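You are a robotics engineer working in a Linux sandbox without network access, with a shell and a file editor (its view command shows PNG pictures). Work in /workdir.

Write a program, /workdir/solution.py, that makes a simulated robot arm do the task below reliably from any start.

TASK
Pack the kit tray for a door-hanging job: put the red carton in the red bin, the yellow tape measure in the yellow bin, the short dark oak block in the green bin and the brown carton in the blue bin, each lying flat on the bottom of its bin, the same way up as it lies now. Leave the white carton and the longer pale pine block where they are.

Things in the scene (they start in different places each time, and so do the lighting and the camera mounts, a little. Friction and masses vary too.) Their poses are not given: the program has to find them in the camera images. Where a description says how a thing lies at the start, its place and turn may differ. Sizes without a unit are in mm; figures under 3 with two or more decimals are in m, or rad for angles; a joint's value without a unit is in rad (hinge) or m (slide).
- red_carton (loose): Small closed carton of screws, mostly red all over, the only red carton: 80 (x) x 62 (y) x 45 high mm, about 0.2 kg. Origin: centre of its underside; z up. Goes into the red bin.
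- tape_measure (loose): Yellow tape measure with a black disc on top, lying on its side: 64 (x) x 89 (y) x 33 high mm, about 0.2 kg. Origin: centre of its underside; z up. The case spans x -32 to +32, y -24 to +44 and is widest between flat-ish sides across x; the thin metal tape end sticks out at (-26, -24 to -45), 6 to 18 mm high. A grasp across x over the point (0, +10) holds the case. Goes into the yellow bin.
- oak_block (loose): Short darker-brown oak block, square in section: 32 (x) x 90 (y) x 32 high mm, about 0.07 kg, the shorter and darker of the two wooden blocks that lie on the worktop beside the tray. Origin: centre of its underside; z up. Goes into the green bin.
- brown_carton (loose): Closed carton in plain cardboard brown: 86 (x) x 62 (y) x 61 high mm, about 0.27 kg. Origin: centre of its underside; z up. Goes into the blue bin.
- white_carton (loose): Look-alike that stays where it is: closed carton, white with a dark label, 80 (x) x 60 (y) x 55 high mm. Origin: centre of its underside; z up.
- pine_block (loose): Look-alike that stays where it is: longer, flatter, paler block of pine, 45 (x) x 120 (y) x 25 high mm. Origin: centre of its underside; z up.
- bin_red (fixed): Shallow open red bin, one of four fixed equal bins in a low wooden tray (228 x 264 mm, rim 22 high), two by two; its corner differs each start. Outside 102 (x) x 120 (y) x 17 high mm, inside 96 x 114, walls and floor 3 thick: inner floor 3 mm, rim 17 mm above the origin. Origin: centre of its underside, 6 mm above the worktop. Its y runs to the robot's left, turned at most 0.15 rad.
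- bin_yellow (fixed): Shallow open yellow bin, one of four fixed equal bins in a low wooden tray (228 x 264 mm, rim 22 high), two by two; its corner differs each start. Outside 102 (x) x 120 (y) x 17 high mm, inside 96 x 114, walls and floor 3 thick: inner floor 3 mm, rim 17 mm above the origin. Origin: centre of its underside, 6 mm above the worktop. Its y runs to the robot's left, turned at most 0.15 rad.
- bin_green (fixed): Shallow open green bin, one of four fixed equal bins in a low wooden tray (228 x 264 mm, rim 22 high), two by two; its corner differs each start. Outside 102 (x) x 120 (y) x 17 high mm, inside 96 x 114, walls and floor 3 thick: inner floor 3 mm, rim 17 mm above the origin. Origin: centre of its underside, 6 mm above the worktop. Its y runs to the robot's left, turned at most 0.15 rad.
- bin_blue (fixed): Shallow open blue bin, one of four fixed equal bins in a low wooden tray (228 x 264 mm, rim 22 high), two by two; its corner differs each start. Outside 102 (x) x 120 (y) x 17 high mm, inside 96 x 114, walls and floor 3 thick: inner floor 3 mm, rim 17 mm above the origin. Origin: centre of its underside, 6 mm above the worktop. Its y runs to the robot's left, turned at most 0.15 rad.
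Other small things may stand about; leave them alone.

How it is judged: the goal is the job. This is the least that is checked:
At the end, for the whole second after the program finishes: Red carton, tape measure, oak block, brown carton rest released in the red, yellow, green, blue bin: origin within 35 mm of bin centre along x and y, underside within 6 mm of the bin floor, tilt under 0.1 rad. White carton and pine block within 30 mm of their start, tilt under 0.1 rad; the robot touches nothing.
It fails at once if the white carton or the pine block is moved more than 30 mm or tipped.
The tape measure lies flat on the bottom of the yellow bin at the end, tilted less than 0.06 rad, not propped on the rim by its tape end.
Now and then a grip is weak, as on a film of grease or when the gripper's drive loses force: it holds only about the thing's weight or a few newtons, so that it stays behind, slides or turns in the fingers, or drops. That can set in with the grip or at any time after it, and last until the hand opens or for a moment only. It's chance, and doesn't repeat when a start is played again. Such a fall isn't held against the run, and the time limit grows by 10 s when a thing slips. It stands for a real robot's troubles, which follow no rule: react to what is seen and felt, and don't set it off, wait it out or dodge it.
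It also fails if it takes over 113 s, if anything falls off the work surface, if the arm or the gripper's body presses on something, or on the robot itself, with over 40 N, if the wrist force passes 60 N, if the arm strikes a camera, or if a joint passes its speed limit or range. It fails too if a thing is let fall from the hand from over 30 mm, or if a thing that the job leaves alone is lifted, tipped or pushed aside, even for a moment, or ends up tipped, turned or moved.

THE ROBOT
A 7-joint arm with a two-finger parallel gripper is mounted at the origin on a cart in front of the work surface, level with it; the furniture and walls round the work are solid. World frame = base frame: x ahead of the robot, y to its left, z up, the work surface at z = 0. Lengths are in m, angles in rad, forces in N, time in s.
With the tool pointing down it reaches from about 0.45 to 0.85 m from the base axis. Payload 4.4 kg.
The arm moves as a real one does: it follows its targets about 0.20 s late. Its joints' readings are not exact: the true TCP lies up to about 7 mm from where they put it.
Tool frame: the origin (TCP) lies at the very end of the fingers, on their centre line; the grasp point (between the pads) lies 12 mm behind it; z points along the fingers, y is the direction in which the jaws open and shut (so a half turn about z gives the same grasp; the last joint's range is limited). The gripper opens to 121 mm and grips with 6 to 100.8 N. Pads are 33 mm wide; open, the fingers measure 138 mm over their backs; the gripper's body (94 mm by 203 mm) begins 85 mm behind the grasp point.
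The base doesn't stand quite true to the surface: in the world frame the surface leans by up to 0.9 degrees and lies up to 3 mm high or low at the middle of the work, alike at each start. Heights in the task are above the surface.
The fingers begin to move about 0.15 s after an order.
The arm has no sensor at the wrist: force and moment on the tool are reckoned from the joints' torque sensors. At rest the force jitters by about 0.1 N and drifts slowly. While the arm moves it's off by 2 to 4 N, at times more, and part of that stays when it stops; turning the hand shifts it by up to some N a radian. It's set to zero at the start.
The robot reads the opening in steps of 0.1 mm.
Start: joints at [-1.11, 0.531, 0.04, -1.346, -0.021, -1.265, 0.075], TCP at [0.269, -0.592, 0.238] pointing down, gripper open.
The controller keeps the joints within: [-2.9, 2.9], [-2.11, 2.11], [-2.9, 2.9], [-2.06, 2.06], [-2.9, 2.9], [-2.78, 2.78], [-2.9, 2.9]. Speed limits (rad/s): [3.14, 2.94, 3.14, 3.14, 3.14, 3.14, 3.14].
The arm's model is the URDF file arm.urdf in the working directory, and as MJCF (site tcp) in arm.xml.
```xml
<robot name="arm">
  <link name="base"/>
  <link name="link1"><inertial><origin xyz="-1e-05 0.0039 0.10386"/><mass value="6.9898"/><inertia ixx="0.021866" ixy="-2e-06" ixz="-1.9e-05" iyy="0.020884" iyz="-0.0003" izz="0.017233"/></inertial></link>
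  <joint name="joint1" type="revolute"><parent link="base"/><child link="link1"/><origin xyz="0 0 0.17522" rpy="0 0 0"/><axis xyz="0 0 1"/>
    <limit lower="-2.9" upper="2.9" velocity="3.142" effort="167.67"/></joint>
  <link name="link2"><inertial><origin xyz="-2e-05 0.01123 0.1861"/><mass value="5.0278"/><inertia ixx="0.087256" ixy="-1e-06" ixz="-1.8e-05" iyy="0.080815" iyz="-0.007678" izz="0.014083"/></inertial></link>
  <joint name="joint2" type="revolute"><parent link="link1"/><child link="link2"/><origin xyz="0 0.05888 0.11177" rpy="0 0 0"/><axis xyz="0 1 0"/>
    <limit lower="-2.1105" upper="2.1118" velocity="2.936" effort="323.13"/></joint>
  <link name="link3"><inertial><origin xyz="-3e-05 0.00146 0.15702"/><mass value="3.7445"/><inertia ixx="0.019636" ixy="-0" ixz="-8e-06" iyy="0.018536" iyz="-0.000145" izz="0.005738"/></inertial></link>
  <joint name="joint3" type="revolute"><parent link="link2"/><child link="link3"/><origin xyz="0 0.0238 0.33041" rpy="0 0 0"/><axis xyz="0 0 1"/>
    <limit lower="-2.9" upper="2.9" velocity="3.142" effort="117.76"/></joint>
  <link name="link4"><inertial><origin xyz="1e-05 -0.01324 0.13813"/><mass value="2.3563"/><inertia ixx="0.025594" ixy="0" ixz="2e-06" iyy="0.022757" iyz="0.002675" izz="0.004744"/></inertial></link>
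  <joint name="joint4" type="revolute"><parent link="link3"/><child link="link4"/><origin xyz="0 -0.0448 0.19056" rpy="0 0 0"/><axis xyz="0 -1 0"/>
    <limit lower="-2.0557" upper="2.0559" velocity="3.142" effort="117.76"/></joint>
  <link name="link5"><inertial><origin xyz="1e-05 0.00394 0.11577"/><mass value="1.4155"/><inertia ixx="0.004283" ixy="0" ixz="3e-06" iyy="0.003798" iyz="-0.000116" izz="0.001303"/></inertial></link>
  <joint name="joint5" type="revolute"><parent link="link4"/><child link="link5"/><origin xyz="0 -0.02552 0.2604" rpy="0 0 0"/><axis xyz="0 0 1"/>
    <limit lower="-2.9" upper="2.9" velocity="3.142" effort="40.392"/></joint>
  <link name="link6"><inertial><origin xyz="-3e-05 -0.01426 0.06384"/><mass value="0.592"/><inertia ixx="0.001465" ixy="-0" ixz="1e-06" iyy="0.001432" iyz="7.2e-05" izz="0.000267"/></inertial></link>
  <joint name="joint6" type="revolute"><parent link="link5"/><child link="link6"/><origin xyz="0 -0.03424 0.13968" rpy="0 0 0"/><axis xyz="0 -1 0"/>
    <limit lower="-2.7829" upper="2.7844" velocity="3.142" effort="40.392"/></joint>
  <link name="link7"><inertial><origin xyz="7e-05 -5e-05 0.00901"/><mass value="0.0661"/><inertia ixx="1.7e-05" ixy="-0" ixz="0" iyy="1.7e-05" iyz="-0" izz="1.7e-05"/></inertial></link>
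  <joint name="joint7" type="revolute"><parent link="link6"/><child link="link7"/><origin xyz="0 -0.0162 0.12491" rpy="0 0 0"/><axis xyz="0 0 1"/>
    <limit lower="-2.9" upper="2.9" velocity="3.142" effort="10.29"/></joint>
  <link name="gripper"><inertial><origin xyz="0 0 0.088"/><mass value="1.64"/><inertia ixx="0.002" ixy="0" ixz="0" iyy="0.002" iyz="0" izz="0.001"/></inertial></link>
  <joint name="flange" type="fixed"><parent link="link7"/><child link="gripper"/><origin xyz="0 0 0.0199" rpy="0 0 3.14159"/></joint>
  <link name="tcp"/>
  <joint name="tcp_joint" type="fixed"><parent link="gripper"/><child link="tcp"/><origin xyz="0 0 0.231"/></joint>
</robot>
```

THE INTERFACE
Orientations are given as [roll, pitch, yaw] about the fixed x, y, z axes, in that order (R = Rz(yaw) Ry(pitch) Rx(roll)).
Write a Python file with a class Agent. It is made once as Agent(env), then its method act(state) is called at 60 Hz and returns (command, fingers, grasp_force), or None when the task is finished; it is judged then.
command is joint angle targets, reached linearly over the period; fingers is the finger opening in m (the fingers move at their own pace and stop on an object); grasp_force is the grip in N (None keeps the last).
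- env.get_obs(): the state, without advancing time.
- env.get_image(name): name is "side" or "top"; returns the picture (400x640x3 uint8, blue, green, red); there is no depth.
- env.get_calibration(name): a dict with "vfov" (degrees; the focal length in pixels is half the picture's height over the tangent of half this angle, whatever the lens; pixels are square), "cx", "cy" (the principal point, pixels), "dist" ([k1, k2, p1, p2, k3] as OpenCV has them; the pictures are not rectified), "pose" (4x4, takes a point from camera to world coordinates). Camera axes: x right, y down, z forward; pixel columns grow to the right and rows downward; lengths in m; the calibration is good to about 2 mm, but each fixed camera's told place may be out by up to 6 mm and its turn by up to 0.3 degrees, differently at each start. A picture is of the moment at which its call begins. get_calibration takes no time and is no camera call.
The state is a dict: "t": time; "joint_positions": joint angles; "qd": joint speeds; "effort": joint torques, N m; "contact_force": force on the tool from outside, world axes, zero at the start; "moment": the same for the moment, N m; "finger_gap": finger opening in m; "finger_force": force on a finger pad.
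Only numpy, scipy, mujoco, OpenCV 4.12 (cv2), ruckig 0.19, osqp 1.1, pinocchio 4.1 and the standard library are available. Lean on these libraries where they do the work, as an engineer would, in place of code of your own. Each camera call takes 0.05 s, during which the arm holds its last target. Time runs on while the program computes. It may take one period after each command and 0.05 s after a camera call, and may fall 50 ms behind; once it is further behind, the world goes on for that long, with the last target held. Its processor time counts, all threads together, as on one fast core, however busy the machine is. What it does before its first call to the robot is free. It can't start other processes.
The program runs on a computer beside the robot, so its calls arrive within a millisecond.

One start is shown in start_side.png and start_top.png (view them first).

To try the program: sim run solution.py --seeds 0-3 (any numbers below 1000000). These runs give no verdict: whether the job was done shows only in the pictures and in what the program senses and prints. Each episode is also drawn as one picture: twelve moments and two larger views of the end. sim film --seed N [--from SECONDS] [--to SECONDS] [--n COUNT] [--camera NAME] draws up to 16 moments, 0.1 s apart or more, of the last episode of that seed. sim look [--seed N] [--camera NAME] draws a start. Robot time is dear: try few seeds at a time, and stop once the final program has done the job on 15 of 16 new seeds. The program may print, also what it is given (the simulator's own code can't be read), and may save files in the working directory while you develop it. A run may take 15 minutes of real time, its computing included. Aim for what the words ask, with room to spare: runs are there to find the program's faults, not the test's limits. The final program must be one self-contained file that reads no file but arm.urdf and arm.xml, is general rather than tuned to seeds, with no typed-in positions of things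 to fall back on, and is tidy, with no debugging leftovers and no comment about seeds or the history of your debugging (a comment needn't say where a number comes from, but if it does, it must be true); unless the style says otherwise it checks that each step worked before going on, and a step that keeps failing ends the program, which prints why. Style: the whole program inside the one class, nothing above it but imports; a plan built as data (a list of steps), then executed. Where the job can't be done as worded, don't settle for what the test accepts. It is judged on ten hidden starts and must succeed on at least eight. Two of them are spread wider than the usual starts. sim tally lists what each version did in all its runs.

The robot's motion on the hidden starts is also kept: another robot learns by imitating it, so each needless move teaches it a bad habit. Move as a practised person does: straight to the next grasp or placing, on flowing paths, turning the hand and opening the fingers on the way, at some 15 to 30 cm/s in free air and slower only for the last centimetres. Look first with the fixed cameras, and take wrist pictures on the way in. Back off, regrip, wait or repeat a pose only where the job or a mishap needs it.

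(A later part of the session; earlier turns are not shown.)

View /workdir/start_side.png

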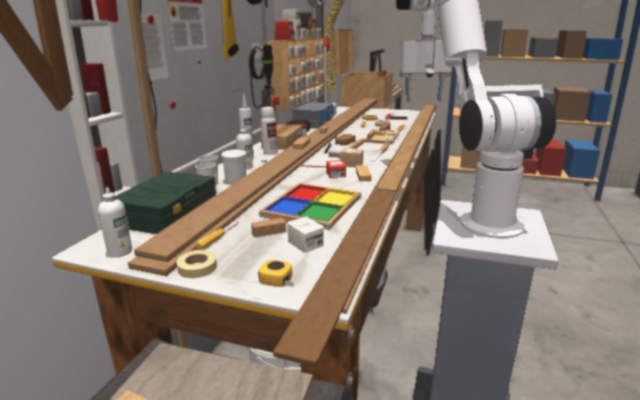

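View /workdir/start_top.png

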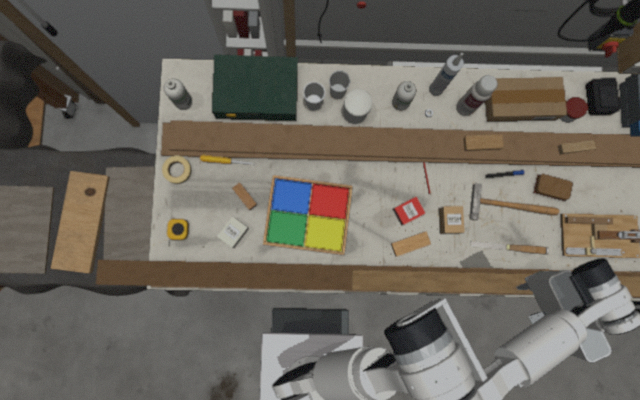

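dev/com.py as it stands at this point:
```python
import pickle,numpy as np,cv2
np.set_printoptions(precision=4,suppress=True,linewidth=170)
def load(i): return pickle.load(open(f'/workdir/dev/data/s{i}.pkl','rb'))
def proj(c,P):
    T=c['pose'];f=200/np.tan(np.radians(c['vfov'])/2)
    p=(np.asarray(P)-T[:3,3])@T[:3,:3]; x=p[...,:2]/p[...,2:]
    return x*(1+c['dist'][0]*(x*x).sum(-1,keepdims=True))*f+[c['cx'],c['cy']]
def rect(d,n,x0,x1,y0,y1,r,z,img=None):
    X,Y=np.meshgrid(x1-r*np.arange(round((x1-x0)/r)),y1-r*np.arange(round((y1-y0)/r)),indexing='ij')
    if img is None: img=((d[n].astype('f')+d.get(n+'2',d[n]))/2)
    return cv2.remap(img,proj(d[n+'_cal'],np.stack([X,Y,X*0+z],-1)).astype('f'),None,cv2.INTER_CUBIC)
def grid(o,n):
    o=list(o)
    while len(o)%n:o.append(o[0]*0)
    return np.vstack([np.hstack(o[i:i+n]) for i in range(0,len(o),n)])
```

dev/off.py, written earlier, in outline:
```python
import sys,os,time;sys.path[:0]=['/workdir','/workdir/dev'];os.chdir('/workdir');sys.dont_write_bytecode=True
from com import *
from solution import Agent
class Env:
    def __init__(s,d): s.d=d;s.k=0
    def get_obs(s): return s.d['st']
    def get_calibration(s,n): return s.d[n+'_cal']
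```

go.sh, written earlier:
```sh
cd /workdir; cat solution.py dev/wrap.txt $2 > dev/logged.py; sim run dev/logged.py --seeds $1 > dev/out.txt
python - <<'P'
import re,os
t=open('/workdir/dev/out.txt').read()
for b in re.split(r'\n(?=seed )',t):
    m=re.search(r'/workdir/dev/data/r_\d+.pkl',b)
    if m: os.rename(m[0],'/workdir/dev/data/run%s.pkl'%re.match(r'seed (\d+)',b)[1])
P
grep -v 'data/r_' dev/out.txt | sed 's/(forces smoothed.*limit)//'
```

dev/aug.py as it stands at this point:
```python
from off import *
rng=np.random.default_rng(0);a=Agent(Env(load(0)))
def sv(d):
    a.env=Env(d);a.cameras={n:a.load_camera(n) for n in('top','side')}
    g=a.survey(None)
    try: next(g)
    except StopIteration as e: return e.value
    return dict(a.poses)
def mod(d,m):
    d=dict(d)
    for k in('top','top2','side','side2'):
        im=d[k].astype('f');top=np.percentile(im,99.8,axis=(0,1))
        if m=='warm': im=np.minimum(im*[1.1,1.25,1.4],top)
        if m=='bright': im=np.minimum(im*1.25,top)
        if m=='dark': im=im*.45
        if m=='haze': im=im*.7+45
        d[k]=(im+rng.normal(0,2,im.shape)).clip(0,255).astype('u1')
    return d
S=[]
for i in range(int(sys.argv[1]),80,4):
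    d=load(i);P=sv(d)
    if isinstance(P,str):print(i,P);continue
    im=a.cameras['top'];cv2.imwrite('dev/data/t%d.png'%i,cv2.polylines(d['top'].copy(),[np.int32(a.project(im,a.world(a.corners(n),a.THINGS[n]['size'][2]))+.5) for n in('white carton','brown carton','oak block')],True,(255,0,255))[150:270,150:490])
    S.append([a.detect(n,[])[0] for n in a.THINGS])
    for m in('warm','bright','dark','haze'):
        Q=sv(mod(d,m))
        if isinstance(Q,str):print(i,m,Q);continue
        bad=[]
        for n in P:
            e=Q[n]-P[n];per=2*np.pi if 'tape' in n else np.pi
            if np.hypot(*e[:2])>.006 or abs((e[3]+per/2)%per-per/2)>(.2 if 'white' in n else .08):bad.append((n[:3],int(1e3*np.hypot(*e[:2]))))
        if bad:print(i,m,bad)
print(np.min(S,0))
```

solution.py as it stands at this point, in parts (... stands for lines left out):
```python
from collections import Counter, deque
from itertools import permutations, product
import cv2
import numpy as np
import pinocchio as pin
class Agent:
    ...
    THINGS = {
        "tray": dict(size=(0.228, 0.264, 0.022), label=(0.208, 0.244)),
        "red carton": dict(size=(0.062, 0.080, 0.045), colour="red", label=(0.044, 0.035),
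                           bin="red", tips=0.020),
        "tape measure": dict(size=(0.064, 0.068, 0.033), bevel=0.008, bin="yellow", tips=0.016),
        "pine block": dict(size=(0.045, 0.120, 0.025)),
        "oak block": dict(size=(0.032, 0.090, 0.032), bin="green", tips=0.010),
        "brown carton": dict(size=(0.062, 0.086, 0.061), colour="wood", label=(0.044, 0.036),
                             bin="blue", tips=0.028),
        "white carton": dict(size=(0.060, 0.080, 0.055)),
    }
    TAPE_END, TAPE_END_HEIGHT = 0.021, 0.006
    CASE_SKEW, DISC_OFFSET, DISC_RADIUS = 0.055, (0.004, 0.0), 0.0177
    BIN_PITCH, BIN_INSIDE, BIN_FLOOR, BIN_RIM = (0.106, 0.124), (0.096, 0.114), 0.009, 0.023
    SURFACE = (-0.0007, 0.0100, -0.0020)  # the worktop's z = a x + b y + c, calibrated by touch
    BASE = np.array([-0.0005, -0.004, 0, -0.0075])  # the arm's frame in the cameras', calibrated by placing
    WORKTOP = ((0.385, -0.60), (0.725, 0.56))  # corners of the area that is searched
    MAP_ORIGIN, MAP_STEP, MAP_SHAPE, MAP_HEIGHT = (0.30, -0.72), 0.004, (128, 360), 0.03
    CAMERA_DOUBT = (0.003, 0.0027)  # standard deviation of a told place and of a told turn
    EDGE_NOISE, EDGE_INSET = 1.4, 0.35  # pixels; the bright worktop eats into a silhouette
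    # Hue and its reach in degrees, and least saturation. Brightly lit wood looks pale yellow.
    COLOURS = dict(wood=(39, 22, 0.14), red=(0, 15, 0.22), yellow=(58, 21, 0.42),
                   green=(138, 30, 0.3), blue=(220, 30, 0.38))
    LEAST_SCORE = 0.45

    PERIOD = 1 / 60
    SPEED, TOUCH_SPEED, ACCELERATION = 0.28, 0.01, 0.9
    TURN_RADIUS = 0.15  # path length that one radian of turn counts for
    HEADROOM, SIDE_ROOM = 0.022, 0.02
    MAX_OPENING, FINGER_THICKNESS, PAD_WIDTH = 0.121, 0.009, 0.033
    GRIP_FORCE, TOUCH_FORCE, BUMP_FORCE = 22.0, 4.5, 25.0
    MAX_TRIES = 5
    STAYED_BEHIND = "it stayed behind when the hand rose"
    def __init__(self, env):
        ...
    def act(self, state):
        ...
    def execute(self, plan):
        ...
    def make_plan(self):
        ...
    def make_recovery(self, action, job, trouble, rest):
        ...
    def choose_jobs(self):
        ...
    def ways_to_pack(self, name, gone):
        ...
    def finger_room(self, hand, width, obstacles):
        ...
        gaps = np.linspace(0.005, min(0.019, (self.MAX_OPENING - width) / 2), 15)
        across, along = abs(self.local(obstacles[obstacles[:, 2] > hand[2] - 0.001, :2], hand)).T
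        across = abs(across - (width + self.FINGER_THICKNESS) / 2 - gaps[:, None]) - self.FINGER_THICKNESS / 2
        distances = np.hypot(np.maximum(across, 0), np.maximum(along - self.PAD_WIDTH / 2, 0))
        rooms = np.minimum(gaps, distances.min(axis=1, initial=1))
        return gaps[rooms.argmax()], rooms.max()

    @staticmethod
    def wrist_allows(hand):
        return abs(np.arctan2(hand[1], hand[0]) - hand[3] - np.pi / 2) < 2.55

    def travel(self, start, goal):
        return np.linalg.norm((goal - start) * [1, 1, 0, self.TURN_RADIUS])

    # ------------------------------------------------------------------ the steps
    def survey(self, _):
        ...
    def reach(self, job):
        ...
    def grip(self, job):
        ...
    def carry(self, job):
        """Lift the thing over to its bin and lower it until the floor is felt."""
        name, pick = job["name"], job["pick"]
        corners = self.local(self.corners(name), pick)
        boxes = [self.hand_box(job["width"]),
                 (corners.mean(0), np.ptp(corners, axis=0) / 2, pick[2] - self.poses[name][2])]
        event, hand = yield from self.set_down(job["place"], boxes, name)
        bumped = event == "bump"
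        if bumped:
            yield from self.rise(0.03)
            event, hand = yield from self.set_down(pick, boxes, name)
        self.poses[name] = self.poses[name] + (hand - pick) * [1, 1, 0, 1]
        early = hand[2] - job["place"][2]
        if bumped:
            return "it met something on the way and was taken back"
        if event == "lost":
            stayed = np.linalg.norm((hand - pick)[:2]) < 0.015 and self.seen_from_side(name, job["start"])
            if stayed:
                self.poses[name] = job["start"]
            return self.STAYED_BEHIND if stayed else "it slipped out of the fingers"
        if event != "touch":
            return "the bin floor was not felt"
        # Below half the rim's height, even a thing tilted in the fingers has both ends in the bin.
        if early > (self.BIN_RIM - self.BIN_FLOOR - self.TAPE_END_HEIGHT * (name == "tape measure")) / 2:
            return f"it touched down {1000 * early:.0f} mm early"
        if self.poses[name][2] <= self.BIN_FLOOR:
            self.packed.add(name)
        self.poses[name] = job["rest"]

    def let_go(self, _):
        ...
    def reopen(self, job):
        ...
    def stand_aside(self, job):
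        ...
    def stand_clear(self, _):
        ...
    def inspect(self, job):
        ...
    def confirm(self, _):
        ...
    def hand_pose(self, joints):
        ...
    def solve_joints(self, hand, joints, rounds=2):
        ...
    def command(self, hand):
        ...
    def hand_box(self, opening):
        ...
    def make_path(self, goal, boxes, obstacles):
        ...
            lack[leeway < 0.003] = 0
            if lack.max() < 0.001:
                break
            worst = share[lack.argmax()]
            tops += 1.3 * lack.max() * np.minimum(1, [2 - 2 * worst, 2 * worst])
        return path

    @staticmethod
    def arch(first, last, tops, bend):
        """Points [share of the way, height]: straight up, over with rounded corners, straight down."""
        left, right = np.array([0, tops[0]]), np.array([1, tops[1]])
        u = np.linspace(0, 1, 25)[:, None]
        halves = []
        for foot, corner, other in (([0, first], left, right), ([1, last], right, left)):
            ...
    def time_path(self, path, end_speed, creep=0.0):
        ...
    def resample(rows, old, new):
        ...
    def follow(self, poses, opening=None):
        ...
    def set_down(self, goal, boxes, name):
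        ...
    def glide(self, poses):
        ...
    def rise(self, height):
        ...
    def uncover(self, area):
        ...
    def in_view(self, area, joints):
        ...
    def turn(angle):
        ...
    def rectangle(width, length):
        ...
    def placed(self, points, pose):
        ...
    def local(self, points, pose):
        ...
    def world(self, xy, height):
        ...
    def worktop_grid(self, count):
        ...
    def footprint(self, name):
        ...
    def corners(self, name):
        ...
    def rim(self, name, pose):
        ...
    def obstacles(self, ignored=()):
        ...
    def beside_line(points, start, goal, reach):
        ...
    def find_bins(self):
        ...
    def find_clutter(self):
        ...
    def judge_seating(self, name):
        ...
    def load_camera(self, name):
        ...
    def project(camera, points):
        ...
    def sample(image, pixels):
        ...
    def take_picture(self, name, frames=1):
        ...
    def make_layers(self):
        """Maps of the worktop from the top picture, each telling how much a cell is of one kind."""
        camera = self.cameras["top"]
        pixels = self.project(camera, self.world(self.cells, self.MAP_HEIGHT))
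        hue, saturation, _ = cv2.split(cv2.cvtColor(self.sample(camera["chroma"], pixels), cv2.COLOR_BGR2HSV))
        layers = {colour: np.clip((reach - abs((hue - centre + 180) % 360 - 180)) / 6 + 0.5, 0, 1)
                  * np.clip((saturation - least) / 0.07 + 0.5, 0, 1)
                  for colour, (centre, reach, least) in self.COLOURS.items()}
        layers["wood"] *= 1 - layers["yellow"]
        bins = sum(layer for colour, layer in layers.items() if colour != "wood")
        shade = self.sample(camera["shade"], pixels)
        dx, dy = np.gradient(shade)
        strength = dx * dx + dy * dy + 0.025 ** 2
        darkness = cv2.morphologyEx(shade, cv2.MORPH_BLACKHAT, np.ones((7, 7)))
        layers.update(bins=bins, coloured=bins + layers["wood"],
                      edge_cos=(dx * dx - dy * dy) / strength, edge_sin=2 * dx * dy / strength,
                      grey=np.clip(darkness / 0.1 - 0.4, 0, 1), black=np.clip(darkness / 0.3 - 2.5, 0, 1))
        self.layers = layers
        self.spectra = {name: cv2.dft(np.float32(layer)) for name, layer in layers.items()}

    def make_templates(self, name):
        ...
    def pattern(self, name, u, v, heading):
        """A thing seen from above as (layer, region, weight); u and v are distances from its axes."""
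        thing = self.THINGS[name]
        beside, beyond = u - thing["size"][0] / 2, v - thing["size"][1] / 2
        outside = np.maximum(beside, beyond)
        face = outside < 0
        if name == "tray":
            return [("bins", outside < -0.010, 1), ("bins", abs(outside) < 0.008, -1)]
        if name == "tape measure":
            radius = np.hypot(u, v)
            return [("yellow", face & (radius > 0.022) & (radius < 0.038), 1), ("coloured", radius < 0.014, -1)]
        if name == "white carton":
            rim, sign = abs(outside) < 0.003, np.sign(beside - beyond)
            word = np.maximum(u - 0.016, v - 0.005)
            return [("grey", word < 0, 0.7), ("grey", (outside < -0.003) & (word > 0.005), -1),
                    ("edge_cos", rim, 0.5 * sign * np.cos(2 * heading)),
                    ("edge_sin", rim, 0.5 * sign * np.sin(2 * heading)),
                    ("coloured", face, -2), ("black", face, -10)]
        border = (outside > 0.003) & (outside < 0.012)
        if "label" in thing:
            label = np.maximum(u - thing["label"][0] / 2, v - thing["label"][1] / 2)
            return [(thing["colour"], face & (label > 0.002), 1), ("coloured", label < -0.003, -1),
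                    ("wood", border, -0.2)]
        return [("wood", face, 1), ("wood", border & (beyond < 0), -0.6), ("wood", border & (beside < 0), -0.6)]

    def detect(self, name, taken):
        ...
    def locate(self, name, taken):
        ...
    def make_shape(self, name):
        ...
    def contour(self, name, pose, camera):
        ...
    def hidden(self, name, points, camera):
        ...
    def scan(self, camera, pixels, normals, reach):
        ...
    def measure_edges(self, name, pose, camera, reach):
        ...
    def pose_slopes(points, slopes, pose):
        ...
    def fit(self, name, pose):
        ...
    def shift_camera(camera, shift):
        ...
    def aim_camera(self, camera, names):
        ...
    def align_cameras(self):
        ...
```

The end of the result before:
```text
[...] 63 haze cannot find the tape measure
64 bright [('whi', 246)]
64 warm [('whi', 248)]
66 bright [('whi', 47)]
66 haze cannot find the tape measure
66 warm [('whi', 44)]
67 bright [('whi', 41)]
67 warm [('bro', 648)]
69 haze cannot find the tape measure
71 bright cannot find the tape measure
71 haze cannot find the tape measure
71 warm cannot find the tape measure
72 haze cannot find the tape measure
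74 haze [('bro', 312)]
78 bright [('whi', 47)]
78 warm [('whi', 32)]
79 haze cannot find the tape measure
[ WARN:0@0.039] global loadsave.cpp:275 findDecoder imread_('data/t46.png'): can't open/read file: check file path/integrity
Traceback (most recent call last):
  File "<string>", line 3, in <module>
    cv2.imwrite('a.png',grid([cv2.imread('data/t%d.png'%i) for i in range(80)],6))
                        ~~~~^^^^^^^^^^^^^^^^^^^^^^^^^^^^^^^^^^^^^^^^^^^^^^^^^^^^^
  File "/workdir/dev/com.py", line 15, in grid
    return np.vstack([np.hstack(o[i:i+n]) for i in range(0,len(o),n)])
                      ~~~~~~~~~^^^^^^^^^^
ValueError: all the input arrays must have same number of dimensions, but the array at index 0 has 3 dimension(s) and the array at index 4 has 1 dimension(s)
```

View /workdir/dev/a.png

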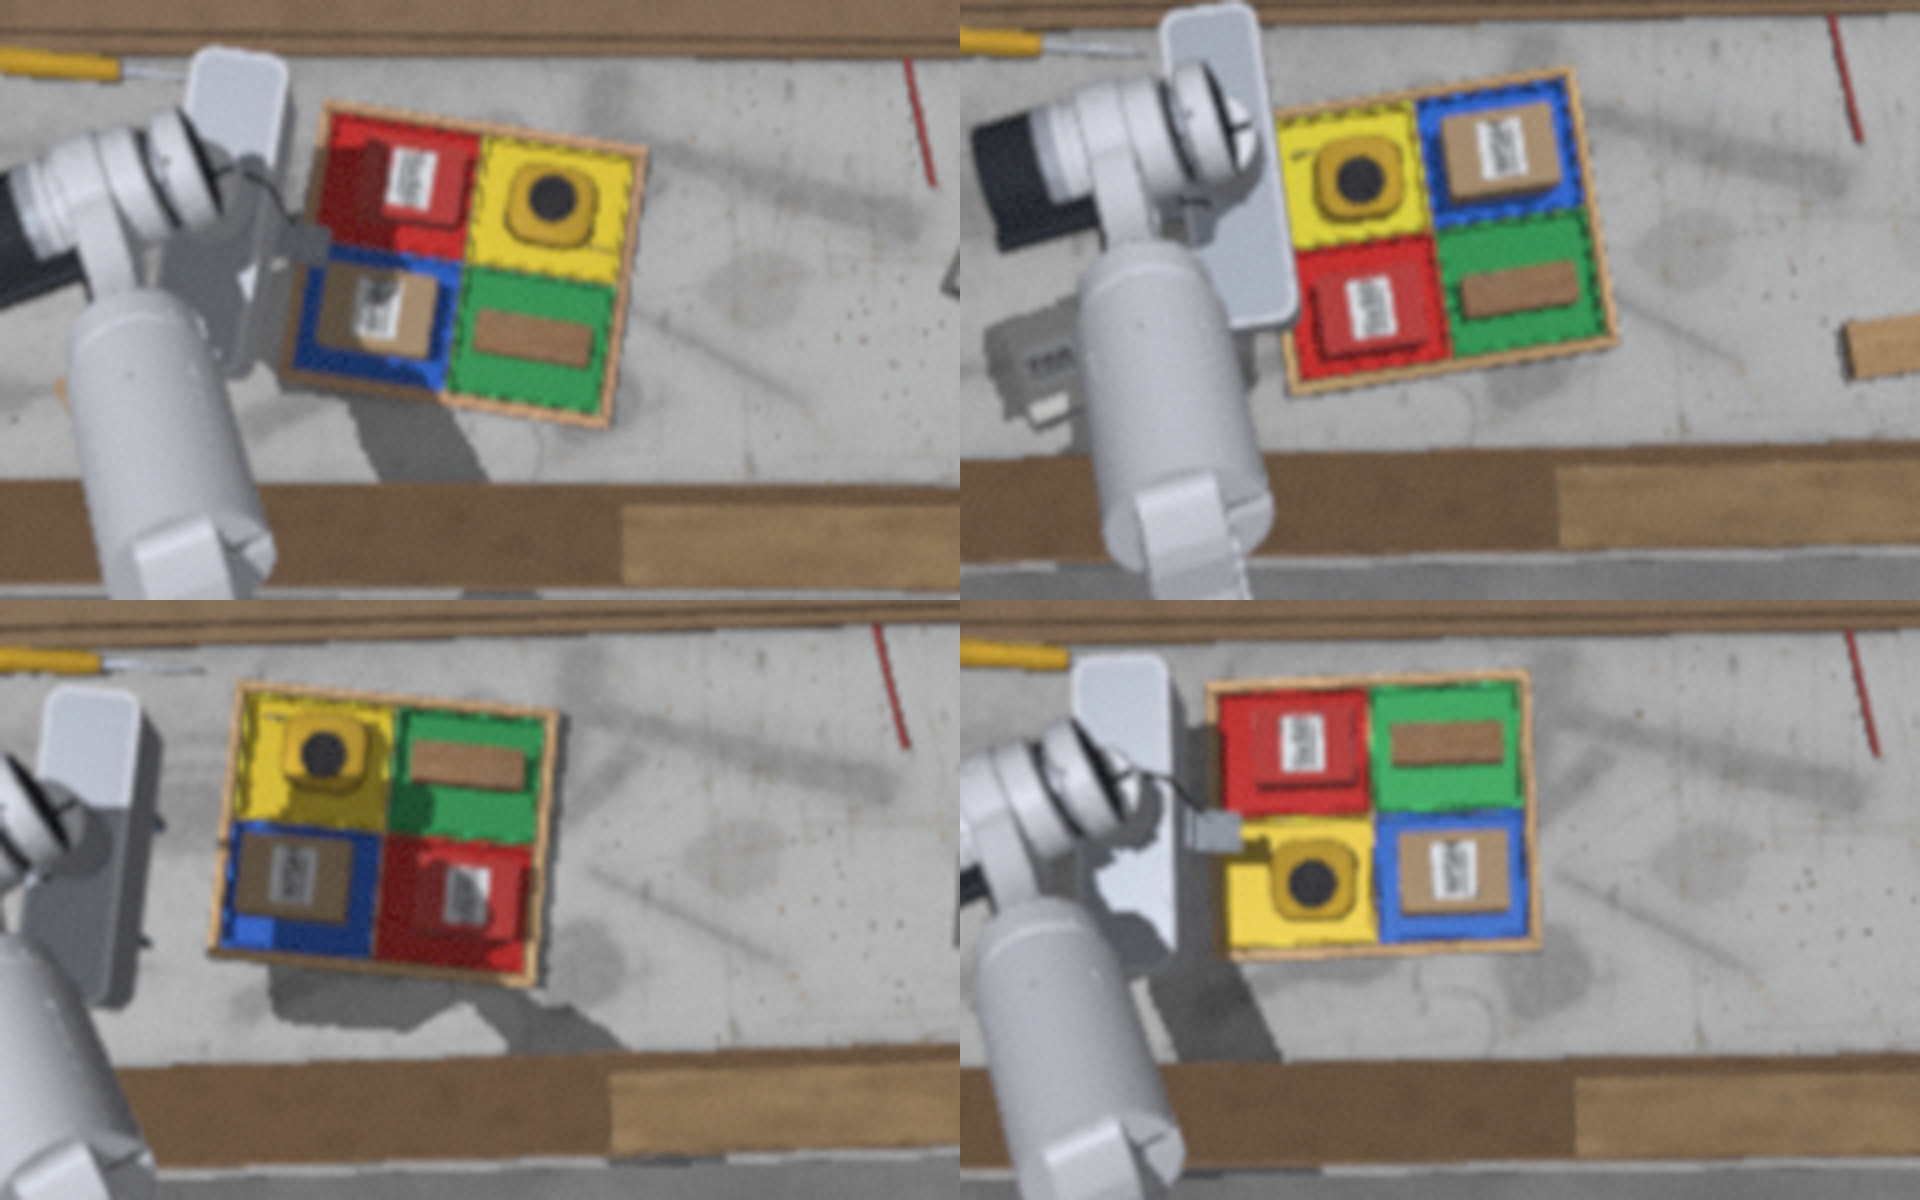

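```bash
cd /workdir; export OMP_NUM_THREADS=1 OPENBLAS_NUM_THREADS=1; python - <<'E'
s=open('solution.py').read()
def R(a,b):
    global s
    assert s.count(a)==1,a
    s=s.replace(a,b)
R('''            return [("yellow", face & (radius > 0.022) & (radius < 0.038), 1), ("coloured", radius < 0.014, -1)]''',
'''            case, disc = face & (radius > 0.022) & (radius < 0.038), radius < 0.014
            return [("yellow", case, 0.7), ("wood", case, 0.35), ("dark", disc, 0.35), ("coloured", disc, -1)]''')
a=s.index("        dx, dy = np.gradient(shade)");b=s.index("        self.layers = layers")
s=s[:a]+'''        dx, dy = np.gradient(shade)
        away = self.cells - camera["place"][:2]
        # An edge that brightens away from the camera, as from a side up to a top, counts double.
        gain = np.where(dx * away[..., 0] + dy * away[..., 1] > 0, 1, 0.5) / (dx * dx + dy * dy + 0.025 ** 2)
        fine, broad = (cv2.morphologyEx(shade, cv2.MORPH_BLACKHAT, np.ones((size, size))) for size in (7, 13))
        layers.update(bins=bins, coloured=bins + layers["wood"],
                      edge_cos=(dx * dx - dy * dy) * gain, edge_sin=2 * dx * dy * gain,
                      grey=np.clip(fine / 0.1 - 0.4, 0, 1), black=np.clip(fine / 0.3 - 2.5, 0, 1),
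                      dark=np.clip(broad / 0.2 - 0.5, 0, 1))
'''+s[b:]
s=s.replace("rim, 0.5 * sign","rim, 0.7 * sign")
R("LEAST_SCORE = 0.45","LEAST_SCORE, LEAST_SUPPORT = 0.45, 0.55")
R("    @staticmethod\n    def shift_camera",'''    def seen_from_side(self, name, pose):
        """Whether a fresh side picture shows the thing at this pose."""
        self.take_picture("side")
        return self.measure_edges(name, pose, self.cameras["side"], 3)[3].mean() > self.LEAST_SUPPORT

    @staticmethod
    def shift_camera''')
open('solution.py','w').write(s)
E
cd dev
for k in 0 1 2 3; do python aug.py $k & done | sort -n; python -c "
from com import *
cv2.imwrite('a.png',grid([cv2.imread('data/t%d.png'%i) for i in range(80)],6))"
cat > sup.py <<'E'
from off import *
a=Agent(Env(load(0)));S=[];E=[]
for i in range(80):
    a.env=Env(load(i));a.cameras={n:a.load_camera(n) for n in('top','side')};list(a.survey(None))
    S.append([[a.measure_edges(n,a.poses[n]+d,a.cameras['side'],3)[3].mean() for d in([0,0,0,0],[.003,0,0,0],[0,.003,0,0],[.01,0,0,0],[0,.01,0,0],[-.006,.014,0,0],[0,0,0,.3])] for n in a.kit])
    h=a.cameras['top']['shift'];E.append(h[:3]+np.cross(h[3:],[.2,0,-1.53]))
print(np.percentile(S,[5,50,99],axis=0).round(2),np.mean(E,0),np.std(E,0))
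E
python sup.py
```

View /workdir/dev/a.png

```text
[0.9071 0.9647 0.8859 0.9151 0.9083 0.9242 0.9465]
[0.9327 0.9678 0.9229 0.9221 0.9186 0.9162 0.9748]
[0.9335 0.9673 0.8045 0.932  0.8826 0.902  0.9075]
[0.936  0.9476 0.9033 0.9119 0.8993 0.9309 0.7979]
4 bright [('whi', 47)]
4 warm [('bro', 506), ('whi', 44)]
5 bright [('whi', 47)]
5 warm [('oak', 6), ('bro', 607), ('whi', 47)]
6 bright [('whi', 47)]
6 warm [('whi', 250)]
7 bright [('whi', 845)]
8 bright [('whi', 43)]
8 warm [('whi', 189)]
9 bright [('whi', 43)]
12 bright [('whi', 42)]
15 bright [('whi', 44)]
15 warm cannot find the brown carton
16 bright [('whi', 142)]
16 warm [('whi', 136)]
17 bright [('whi', 43)]
20 haze [('bro', 207)]
21 bright [('whi', 48)]
22 bright [('whi', 42)]
22 warm [('whi', 42)]
24 bright [('whi', 49)]
24 warm [('pin', 158), ('oak', 136), ('bro', 221), ('whi', 47)]
27 bright [('whi', 44)]
31 warm [('bro', 679)]
32 bright [('whi', 147)]
32 warm [('whi', 145)]
33 bright [('whi', 41)]
33 warm [('bro', 408), ('whi', 41)]
34 bright [('whi', 169)]
36 bright [('whi', 44)]
36 warm [('bro', 6)]
37 bright [('whi', 47)]
37 warm [('whi', 47)]
38 bright [('whi', 986)]
38 warm [('whi', 982)]
39 bright [('whi', 833)]
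39 warm [('bro', 59), ('whi', 47)]
42 bright [('whi', 47)]
42 warm [('whi', 47)]
43 bright [('whi', 49)]
46 bright [('whi', 941)]
49 bright [('whi', 43)]
51 bright [('whi', 43)]
51 warm cannot find the brown carton
54 bright [('whi', 42)]
54 warm [('whi', 46)]
57 bright [('whi', 44)]
57 warm [('tra', 6), ('tap', 6), ('pin', 6), ('oak', 6), ('whi', 41)]
58 haze [('bro', 796)]
59 bright [('whi', 47)]
59 warm [('whi', 49)]
61 bright [('whi', 43)]
61 warm [('whi', 43)]
62 bright [('whi', 213)]
62 warm cannot find the oak block
64 bright [('whi', 933)]
64 warm [('whi', 35)]
66 bright [('whi', 47)]
67 bright [('whi', 41)]
67 warm [('bro', 648)]
71 haze [('bro', 877)]
71 warm [('bro', 707)]
74 haze [('bro', 314)]
78 bright [('whi', 47)]
78 warm [('whi', 45)]
[[[0.61 0.54 0.56 0.34 0.28 0.28 0.46]
  [0.5  0.43 0.49 0.3  0.39 0.28 0.46]
  [0.58 0.49 0.49 0.2  0.23 0.24 0.29]
  [0.53 0.49 0.51 0.27 0.29 0.25 0.41]]

 [[0.77 0.67 0.7  0.45 0.45 0.44 0.57]
  [0.59 0.52 0.58 0.41 0.5  0.45 0.56]
  [0.72 0.63 0.66 0.39 0.45 0.38 0.47]
  [0.69 0.62 0.63 0.42 0.43 0.39 0.53]]

 [[0.93 0.8  0.81 0.58 0.64 0.62 0.7 ]
  [0.71 0.68 0.7  0.56 0.63 0.66 0.71]
  [0.93 0.81 0.86 0.64 0.67 0.72 0.77]
  [0.88 0.76 0.77 0.56 0.63 0.67 0.69]]] [ 0.0014 -0.0044 -0.0013] [0.0034 0.0033 0.0013]
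```

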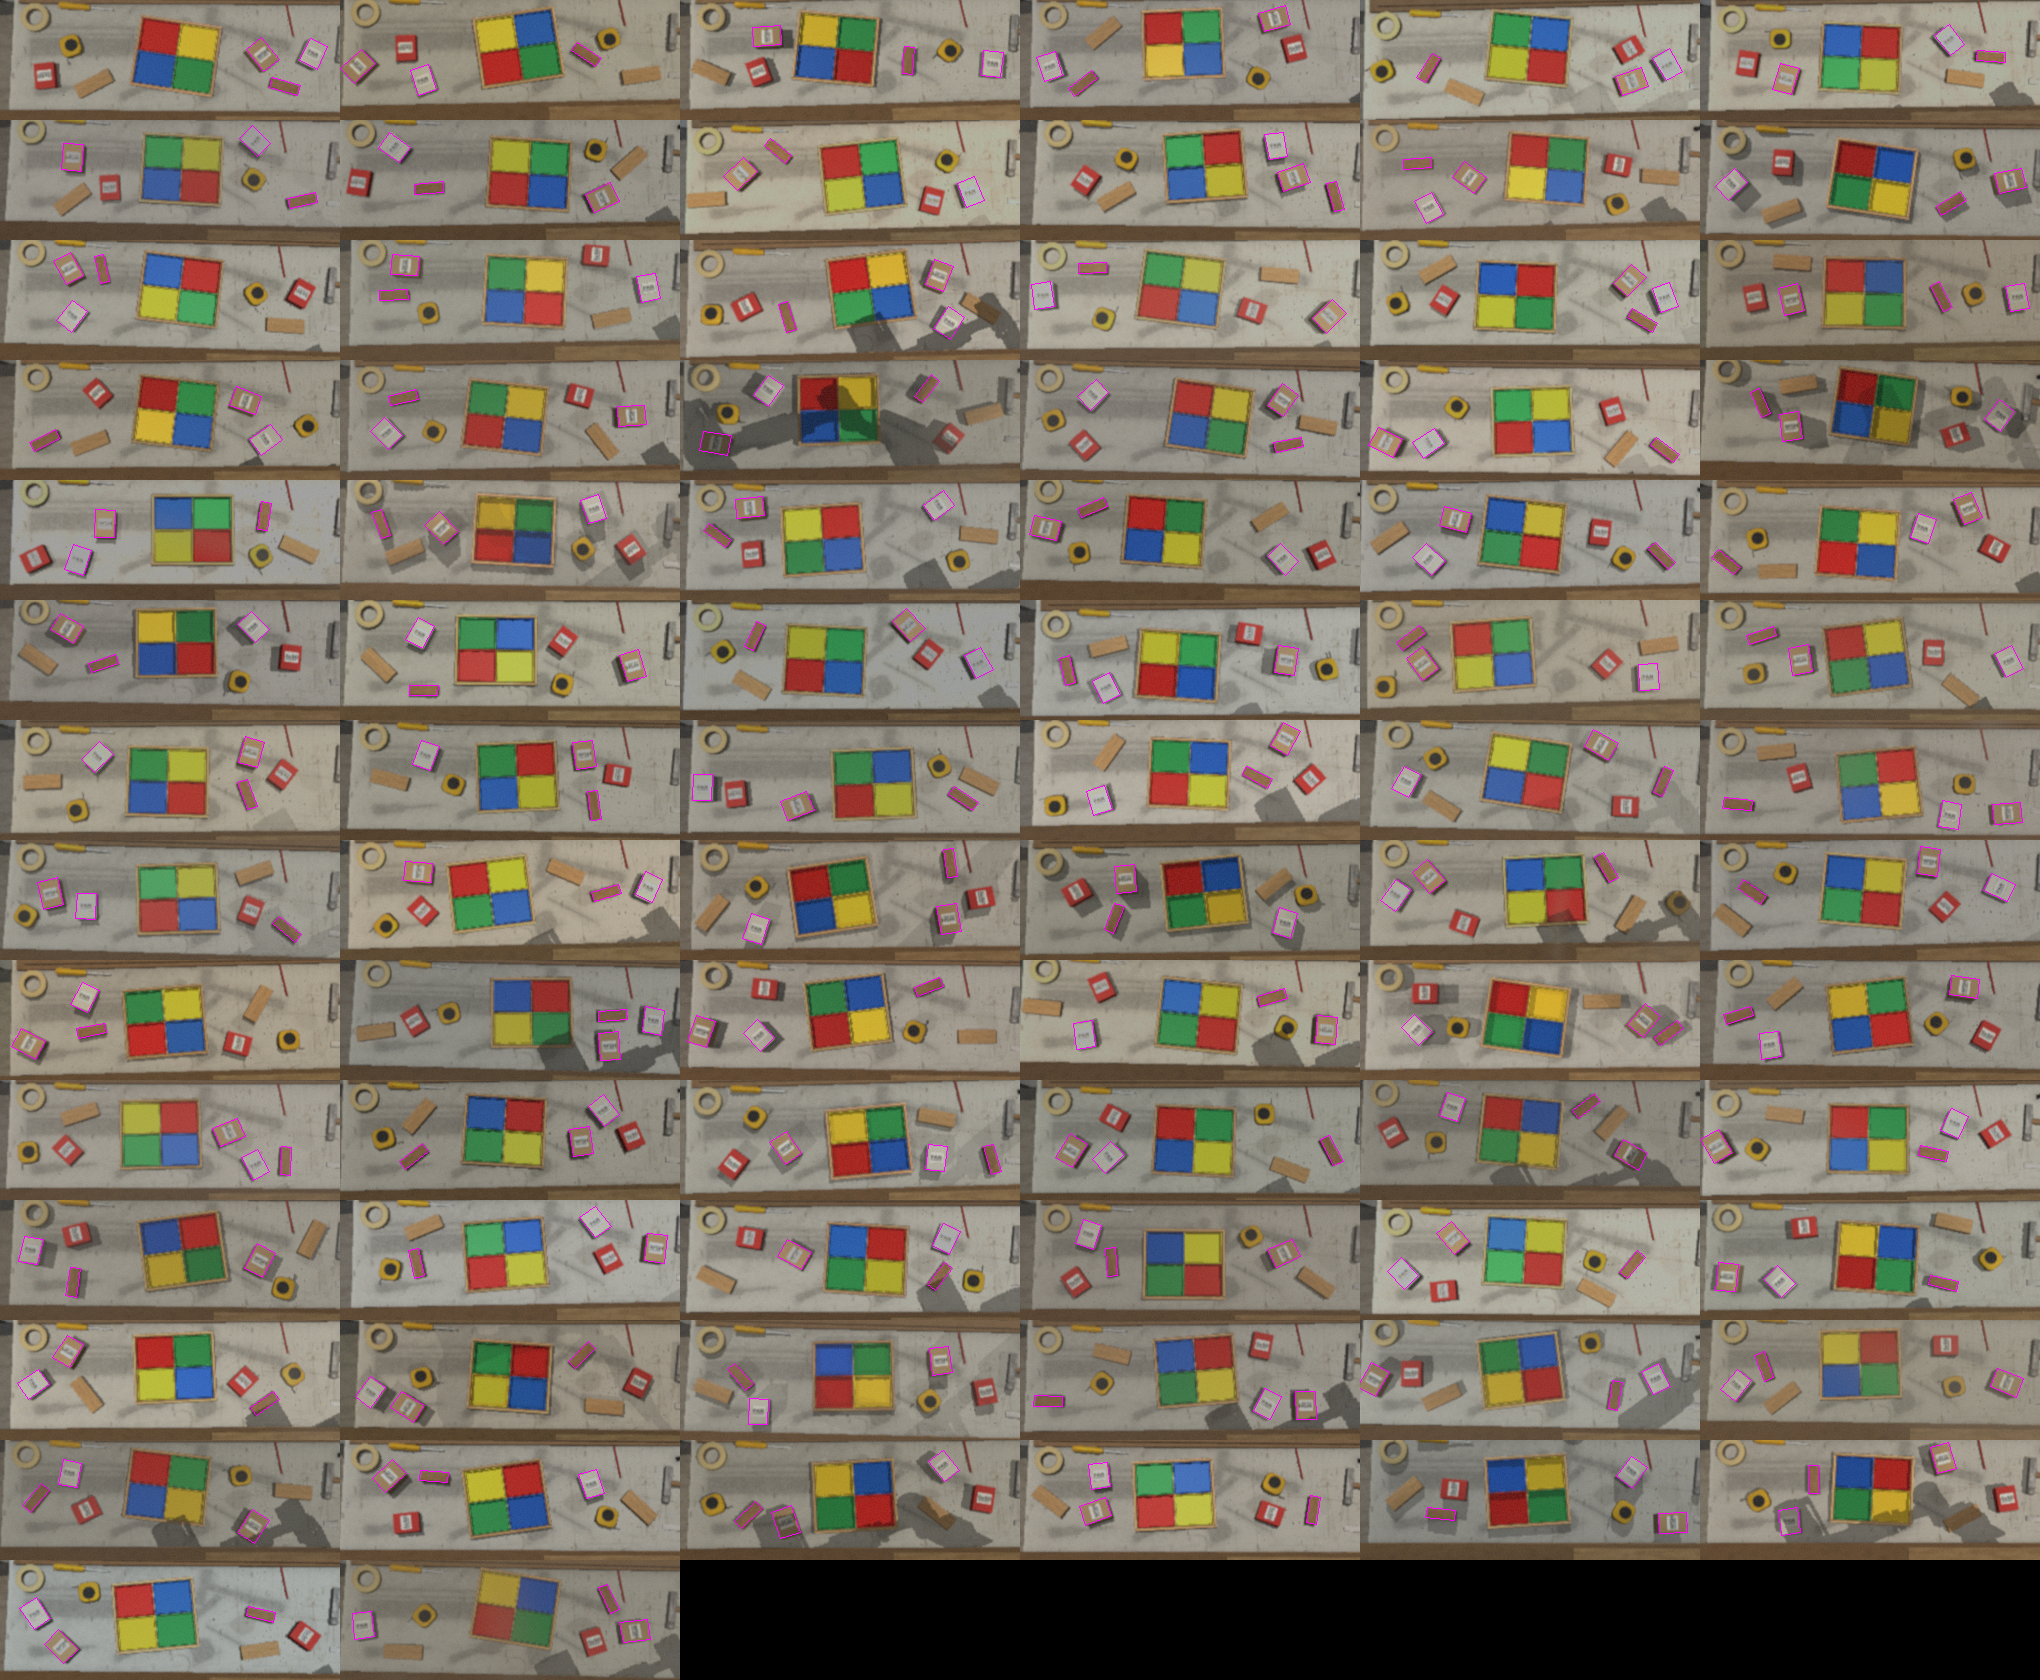

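```bash
cd /workdir; python - <<'E'
s=open('solution.py').read()
a=s.index("    def seen_from_side");b=s.index("    @staticmethod\n    def shift_camera")
s=s[:a]+'''    def still_there(self, job):
        """Whether the side camera sees the thing where it lay, but for the nudge of the shutting jaws."""
        name, pose, camera = job["name"], job["start"], self.cameras["side"]
        before = self.measure_edges(name, pose, camera, 3)[3].mean()
        self.take_picture("side")
        jaws = np.r_[self.turn(job["pick"][3])[:, 0], 0, 0]
        after = max(self.measure_edges(name, pose + nudge * jaws, camera, 3)[3].mean()
                    for nudge in np.linspace(-0.006, 0.006, 5))
        return after > max(0.85 * before, 0.5)

'''+s[b:]
s=s.replace('self.seen_from_side(name, job["start"])','self.still_there(job)').replace("LEAST_SCORE, LEAST_SUPPORT = 0.45, 0.55","LEAST_SCORE = 0.5")
open('solution.py','w').write(s)
E
cat > dev/inj.txt <<'E'

B2=Agent
class Agent(B2):
    cur=None;until=0
    def survey(s,j):
        r=yield from super().survey(j)
        s.rng=np.random.default_rng(int(s.env.get_calibration('top')['pose'][0,3]*1e6))
        s.f=dict(zip(s.rng.permutation(s.kit),['stay','drop','rim','drop']));return r
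    def carry(s,j):
        k=s.f.pop(j['name'],None);s.cur=None
        if k=='rim':
            j=dict(j);j['place']=j['place']+[0,s.rng.choice([-1,1])*.021,0,0]
        elif k: s.cur=(j,-1 if k=='stay' else s.rng.uniform(.1,.95))
        if k:print('INJECT',k,j['name'],s.cur and round(s.cur[1],2))
        r=yield from super().carry(j);s.cur=None;return r
    def act(s,st):
        r=super().act(st)
        if r and s.cur:
            j,u=s.cur
            if np.linalg.norm((s.target-j['pick'])[:2])/np.linalg.norm((j['place']-j['pick'])[:2])>u:
                s.until=st['t']+(.55 if u<0 else .2);s.w=j['width']+.004;s.cur=None
        if r and st['t']<s.until: r=(r[0],s.w,r[2])
        return r
E
bash dev/go.sh 12-15 dev/inj.txt
```

```text
seed 12: ran (45.28 s, 0.3 s of it while the program computed)
  peaks : {'wrist_N': 19.29, 'joint_speed': 0.56}
  printed:
    INJECT stay red carton -1
    4.0 red carton gap 61.9/9.9 dz 53.7
    4.0 s, red carton: it slipped out of the fingers
     room {'red': [-20.0, -311.0], 'tap': [-66.0, -311.0], 'oak': [-84.0, -294.0], 'bro': [-42.0, -290.0]}
    INJECT drop tape measure 0.36
    9.6 tape measure gap 62.5/9.2 dz 45.4
    9.6 s, tape measure: it slipped out of the fingers
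     room {'red': [-20.0, -311.0], 'tap': [-48.0, -245.0], 'oak': [-84.0, -294.0], 'bro': [-42.0, -290.0]}
    INJECT drop oak block 0.15
    14.4 oak block gap 32.0/0.4 dz 45.5
    14.4 s, oak block: it slipped out of the fingers
     room {'red': [-20.0, -311.0], 'tap': [-48.0, -245.0], 'oak': [-71.0, -245.0], 'bro': [-42.0, -290.0]}
    20.7 oak block gap 32.0/32.0 dz 0.8
    25.4 tape measure gap 62.5/62.5 dz 0.9
    INJECT rim brown carton None
    30.4 brown carton gap 62.3/62.2 dz 14.1
    30.4 s, brown carton: it touched down 14 mm early
     room {'red': [-20.0, -311.0], 'tap': [14.0, 12.0], 'oak': [30.0, 11.0], 'bro': [9.0, 1.0]}
    35.7 brown carton gap 62.2/62.2 dz 0.4
    42.1 red carton gap 61.9/61.9 dz 1.2
     room {'red': [15.0, 15.0], 'tap': [14.0, 12.0], 'oak': [30.0, 11.0], 'bro': [14.0, 3.0]}
    The kit tray is packed.
seed 13: ran (33.67 s, 0.19 s of it while the program computed)
  peaks : {'wrist_N': 27.33, 'joint_speed': 0.41}
  printed:
    INJECT stay red carton -1
    4.5 red carton gap 61.8/9.9 dz 45.6
    4.5 s, red carton: it slipped out of the fingers
     room {'red': [-161.0, -141.0], 'tap': [-154.0, -348.0], 'oak': [-61.0, -342.0], 'bro': [-93.0, -303.0]}
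    9.2 red carton gap 61.8/0.6 dz 43.4
    9.2 s, red carton: it stayed behind when the hand rose
    13.3 red carton gap 61.8/61.8 dz 4.0
    INJECT drop tape measure 0.32
    18.2 tape measure gap 62.3/9.2 dz 69.8
    18.2 s, tape measure: it slipped out of the fingers
     room {'red': [16.0, 15.0], 'tap': [-122.0, -219.0], 'oak': [-61.0, -342.0], 'bro': [-93.0, -303.0]}
    21.9 s, tape measure: the fingers shut to 54 mm, not 64 mm
     room {'red': [15.0, 15.0], 'tap': [-131.0, -230.0], 'oak': [-61.0, -342.0], 'bro': [-93.0, -303.0]}
    25.3 s, tape measure: the fingers shut to 54 mm, not 64 mm
     room {'red': [16.0, 15.0], 'tap': [-127.0, -225.0], 'oak': [-61.0, -342.0], 'bro': [-93.0, -303.0]}
    28.8 s, tape measure: the fingers shut to 54 mm, not 64 mm
     room {'red': [16.0, 15.0], 'tap': [-122.0, -221.0], 'oak': [-61.0, -342.0], 'bro': [-93.0, -303.0]}
    32.4 s, tape measure: the fingers shut to 54 mm, not 64 mm
    Stopping: step 'grip' keeps failing.
seed 14: ran (45.87 s, 0.18 s of it while the program computed)
  peaks : {'wrist_N': 13.89, 'joint_speed': 0.6}
  printed:
    INJECT stay brown carton -1
    4.5 brown carton gap 62.3/9.9 dz 47.5
    4.5 s, brown carton: it slipped out of the fingers
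     room {'red': [-54.0, -325.0], 'tap': [-57.0, -550.0], 'oak': [-2.0, -178.0], 'bro': [-67.0, -136.0]}
    10.9 brown carton gap 62.3/62.3 dz 1.2
    INJECT rim oak block None
    16.2 oak block gap 32.0/32.0 dz 13.9
    16.2 s, oak block: it touched down 14 mm early
     room {'red': [-54.0, -325.0], 'tap': [-57.0, -550.0], 'oak': [31.0, 1.0], 'bro': [16.0, 10.0]}
    INJECT drop tape measure 0.44
    22.2 tape measure gap 62.6/9.2 dz 56.9
    22.2 s, tape measure: it slipped out of the fingers
     room {'red': [-54.0, -325.0], 'tap': [-47.0, -290.0], 'oak': [32.0, 1.0], 'bro': [16.0, 10.0]}
    INJECT drop red carton 0.29
    27.3 red carton gap 61.9/9.9 dz 48.7
    27.3 s, red carton: it slipped out of the fingers
     room {'red': [-2.0, 18.0], 'tap': [-55.0, -288.0], 'oak': [32.0, 1.0], 'bro': [16.0, 10.0]}
    32.3 oak block gap 32.0/32.0 dz 0.4
    37.5 tape measure gap 62.3/62.4 dz 0.5
    40.2 s, red carton: the fingers shut to 52 mm, not 62 mm
     room {'red': [-2.0, 18.0], 'tap': [16.0, 12.0], 'oak': [32.0, 12.0], 'bro': [16.0, 10.0]}
    42.2 s, red carton: cannot find the red carton lying the right way up
     room {'red': [-2.0, 18.0], 'tap': [16.0, 12.0], 'oak': [32.0, 12.0], 'bro': [16.0, 10.0]}
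    44.2 s, red carton: cannot find the red carton lying the right way up
     room {'red': [-2.0, 18.0], 'tap': [16.0, 12.0], 'oak': [32.0, 12.0], 'bro': [16.0, 10.0]}
    44.6 s, red carton: cannot find the red carton lying the right way up
    Stopping: step 'inspect' keeps failing.
seed 15: ran (48.23 s, 0.32 s of it while the program computed)
  peaks : {'wrist_N': 45.85, 'joint_speed': 0.56}
  printed:
    INJECT rim red carton None
    5.4 red carton gap 61.8/61.8 dz 14.3
    5.4 s, red carton: it touched down 14 mm early
     room {'red': [11.0, 2.0], 'tap': [-170.0, -270.0], 'oak': [0.0, -214.0], 'bro': [-25.0, -394.0]}
    INJECT drop oak block 0.87
    12.4 oak block gap 32.2/31.7 dz 10.3
    12.4 s, oak block: it met something on the way and was taken back
     room {'red': [10.0, 3.0], 'tap': [-170.0, -271.0], 'oak': [-1.0, -223.0], 'bro': [-25.0, -394.0]}
    INJECT stay tape measure -1
    17.4 tape measure gap 62.5/9.2 dz 76.7
    17.4 s, tape measure: it slipped out of the fingers
     room {'red': [10.0, 3.0], 'tap': [-170.0, -272.0], 'oak': [-2.0, -222.0], 'bro': [-25.0, -394.0]}
    23.9 tape measure gap 62.5/61.9 dz 6.6
    23.9 s, tape measure: it touched down 7 mm early
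     room {'red': [10.0, 3.0], 'tap': [13.0, 11.0], 'oak': [-2.0, -222.0], 'bro': [-25.0, -395.0]}
    29.9 oak block gap 32.0/32.0 dz 0.9
    33.6 red carton gap 61.8/61.8 dz 0.4
    INJECT drop brown carton 0.31
    38.8 brown carton gap 62.2/9.9 dz 46.3
    38.8 s, brown carton: it slipped out of the fingers
     room {'red': [17.0, 17.0], 'tap': [13.0, 11.0], 'oak': [32.0, 12.0], 'bro': [-8.0, -249.0]}
    45.1 brown carton gap 62.2/62.2 dz 0.8
     room {'red': [13.0, 11.0], 'tap': [12.0, 12.0], 'oak': [30.0, 12.0], 'bro': [14.0, 12.0]}
    The kit tray is packed.
seed 12 drawn, picture: /workdir/pics/film_103_12.png
seed 13 drawn, picture: /workdir/pics/film_103_13.png
seed 14 drawn, picture: /workdir/pics/film_103_14.png
seed 15 drawn, picture: /workdir/pics/film_103_15.png
4 run
```

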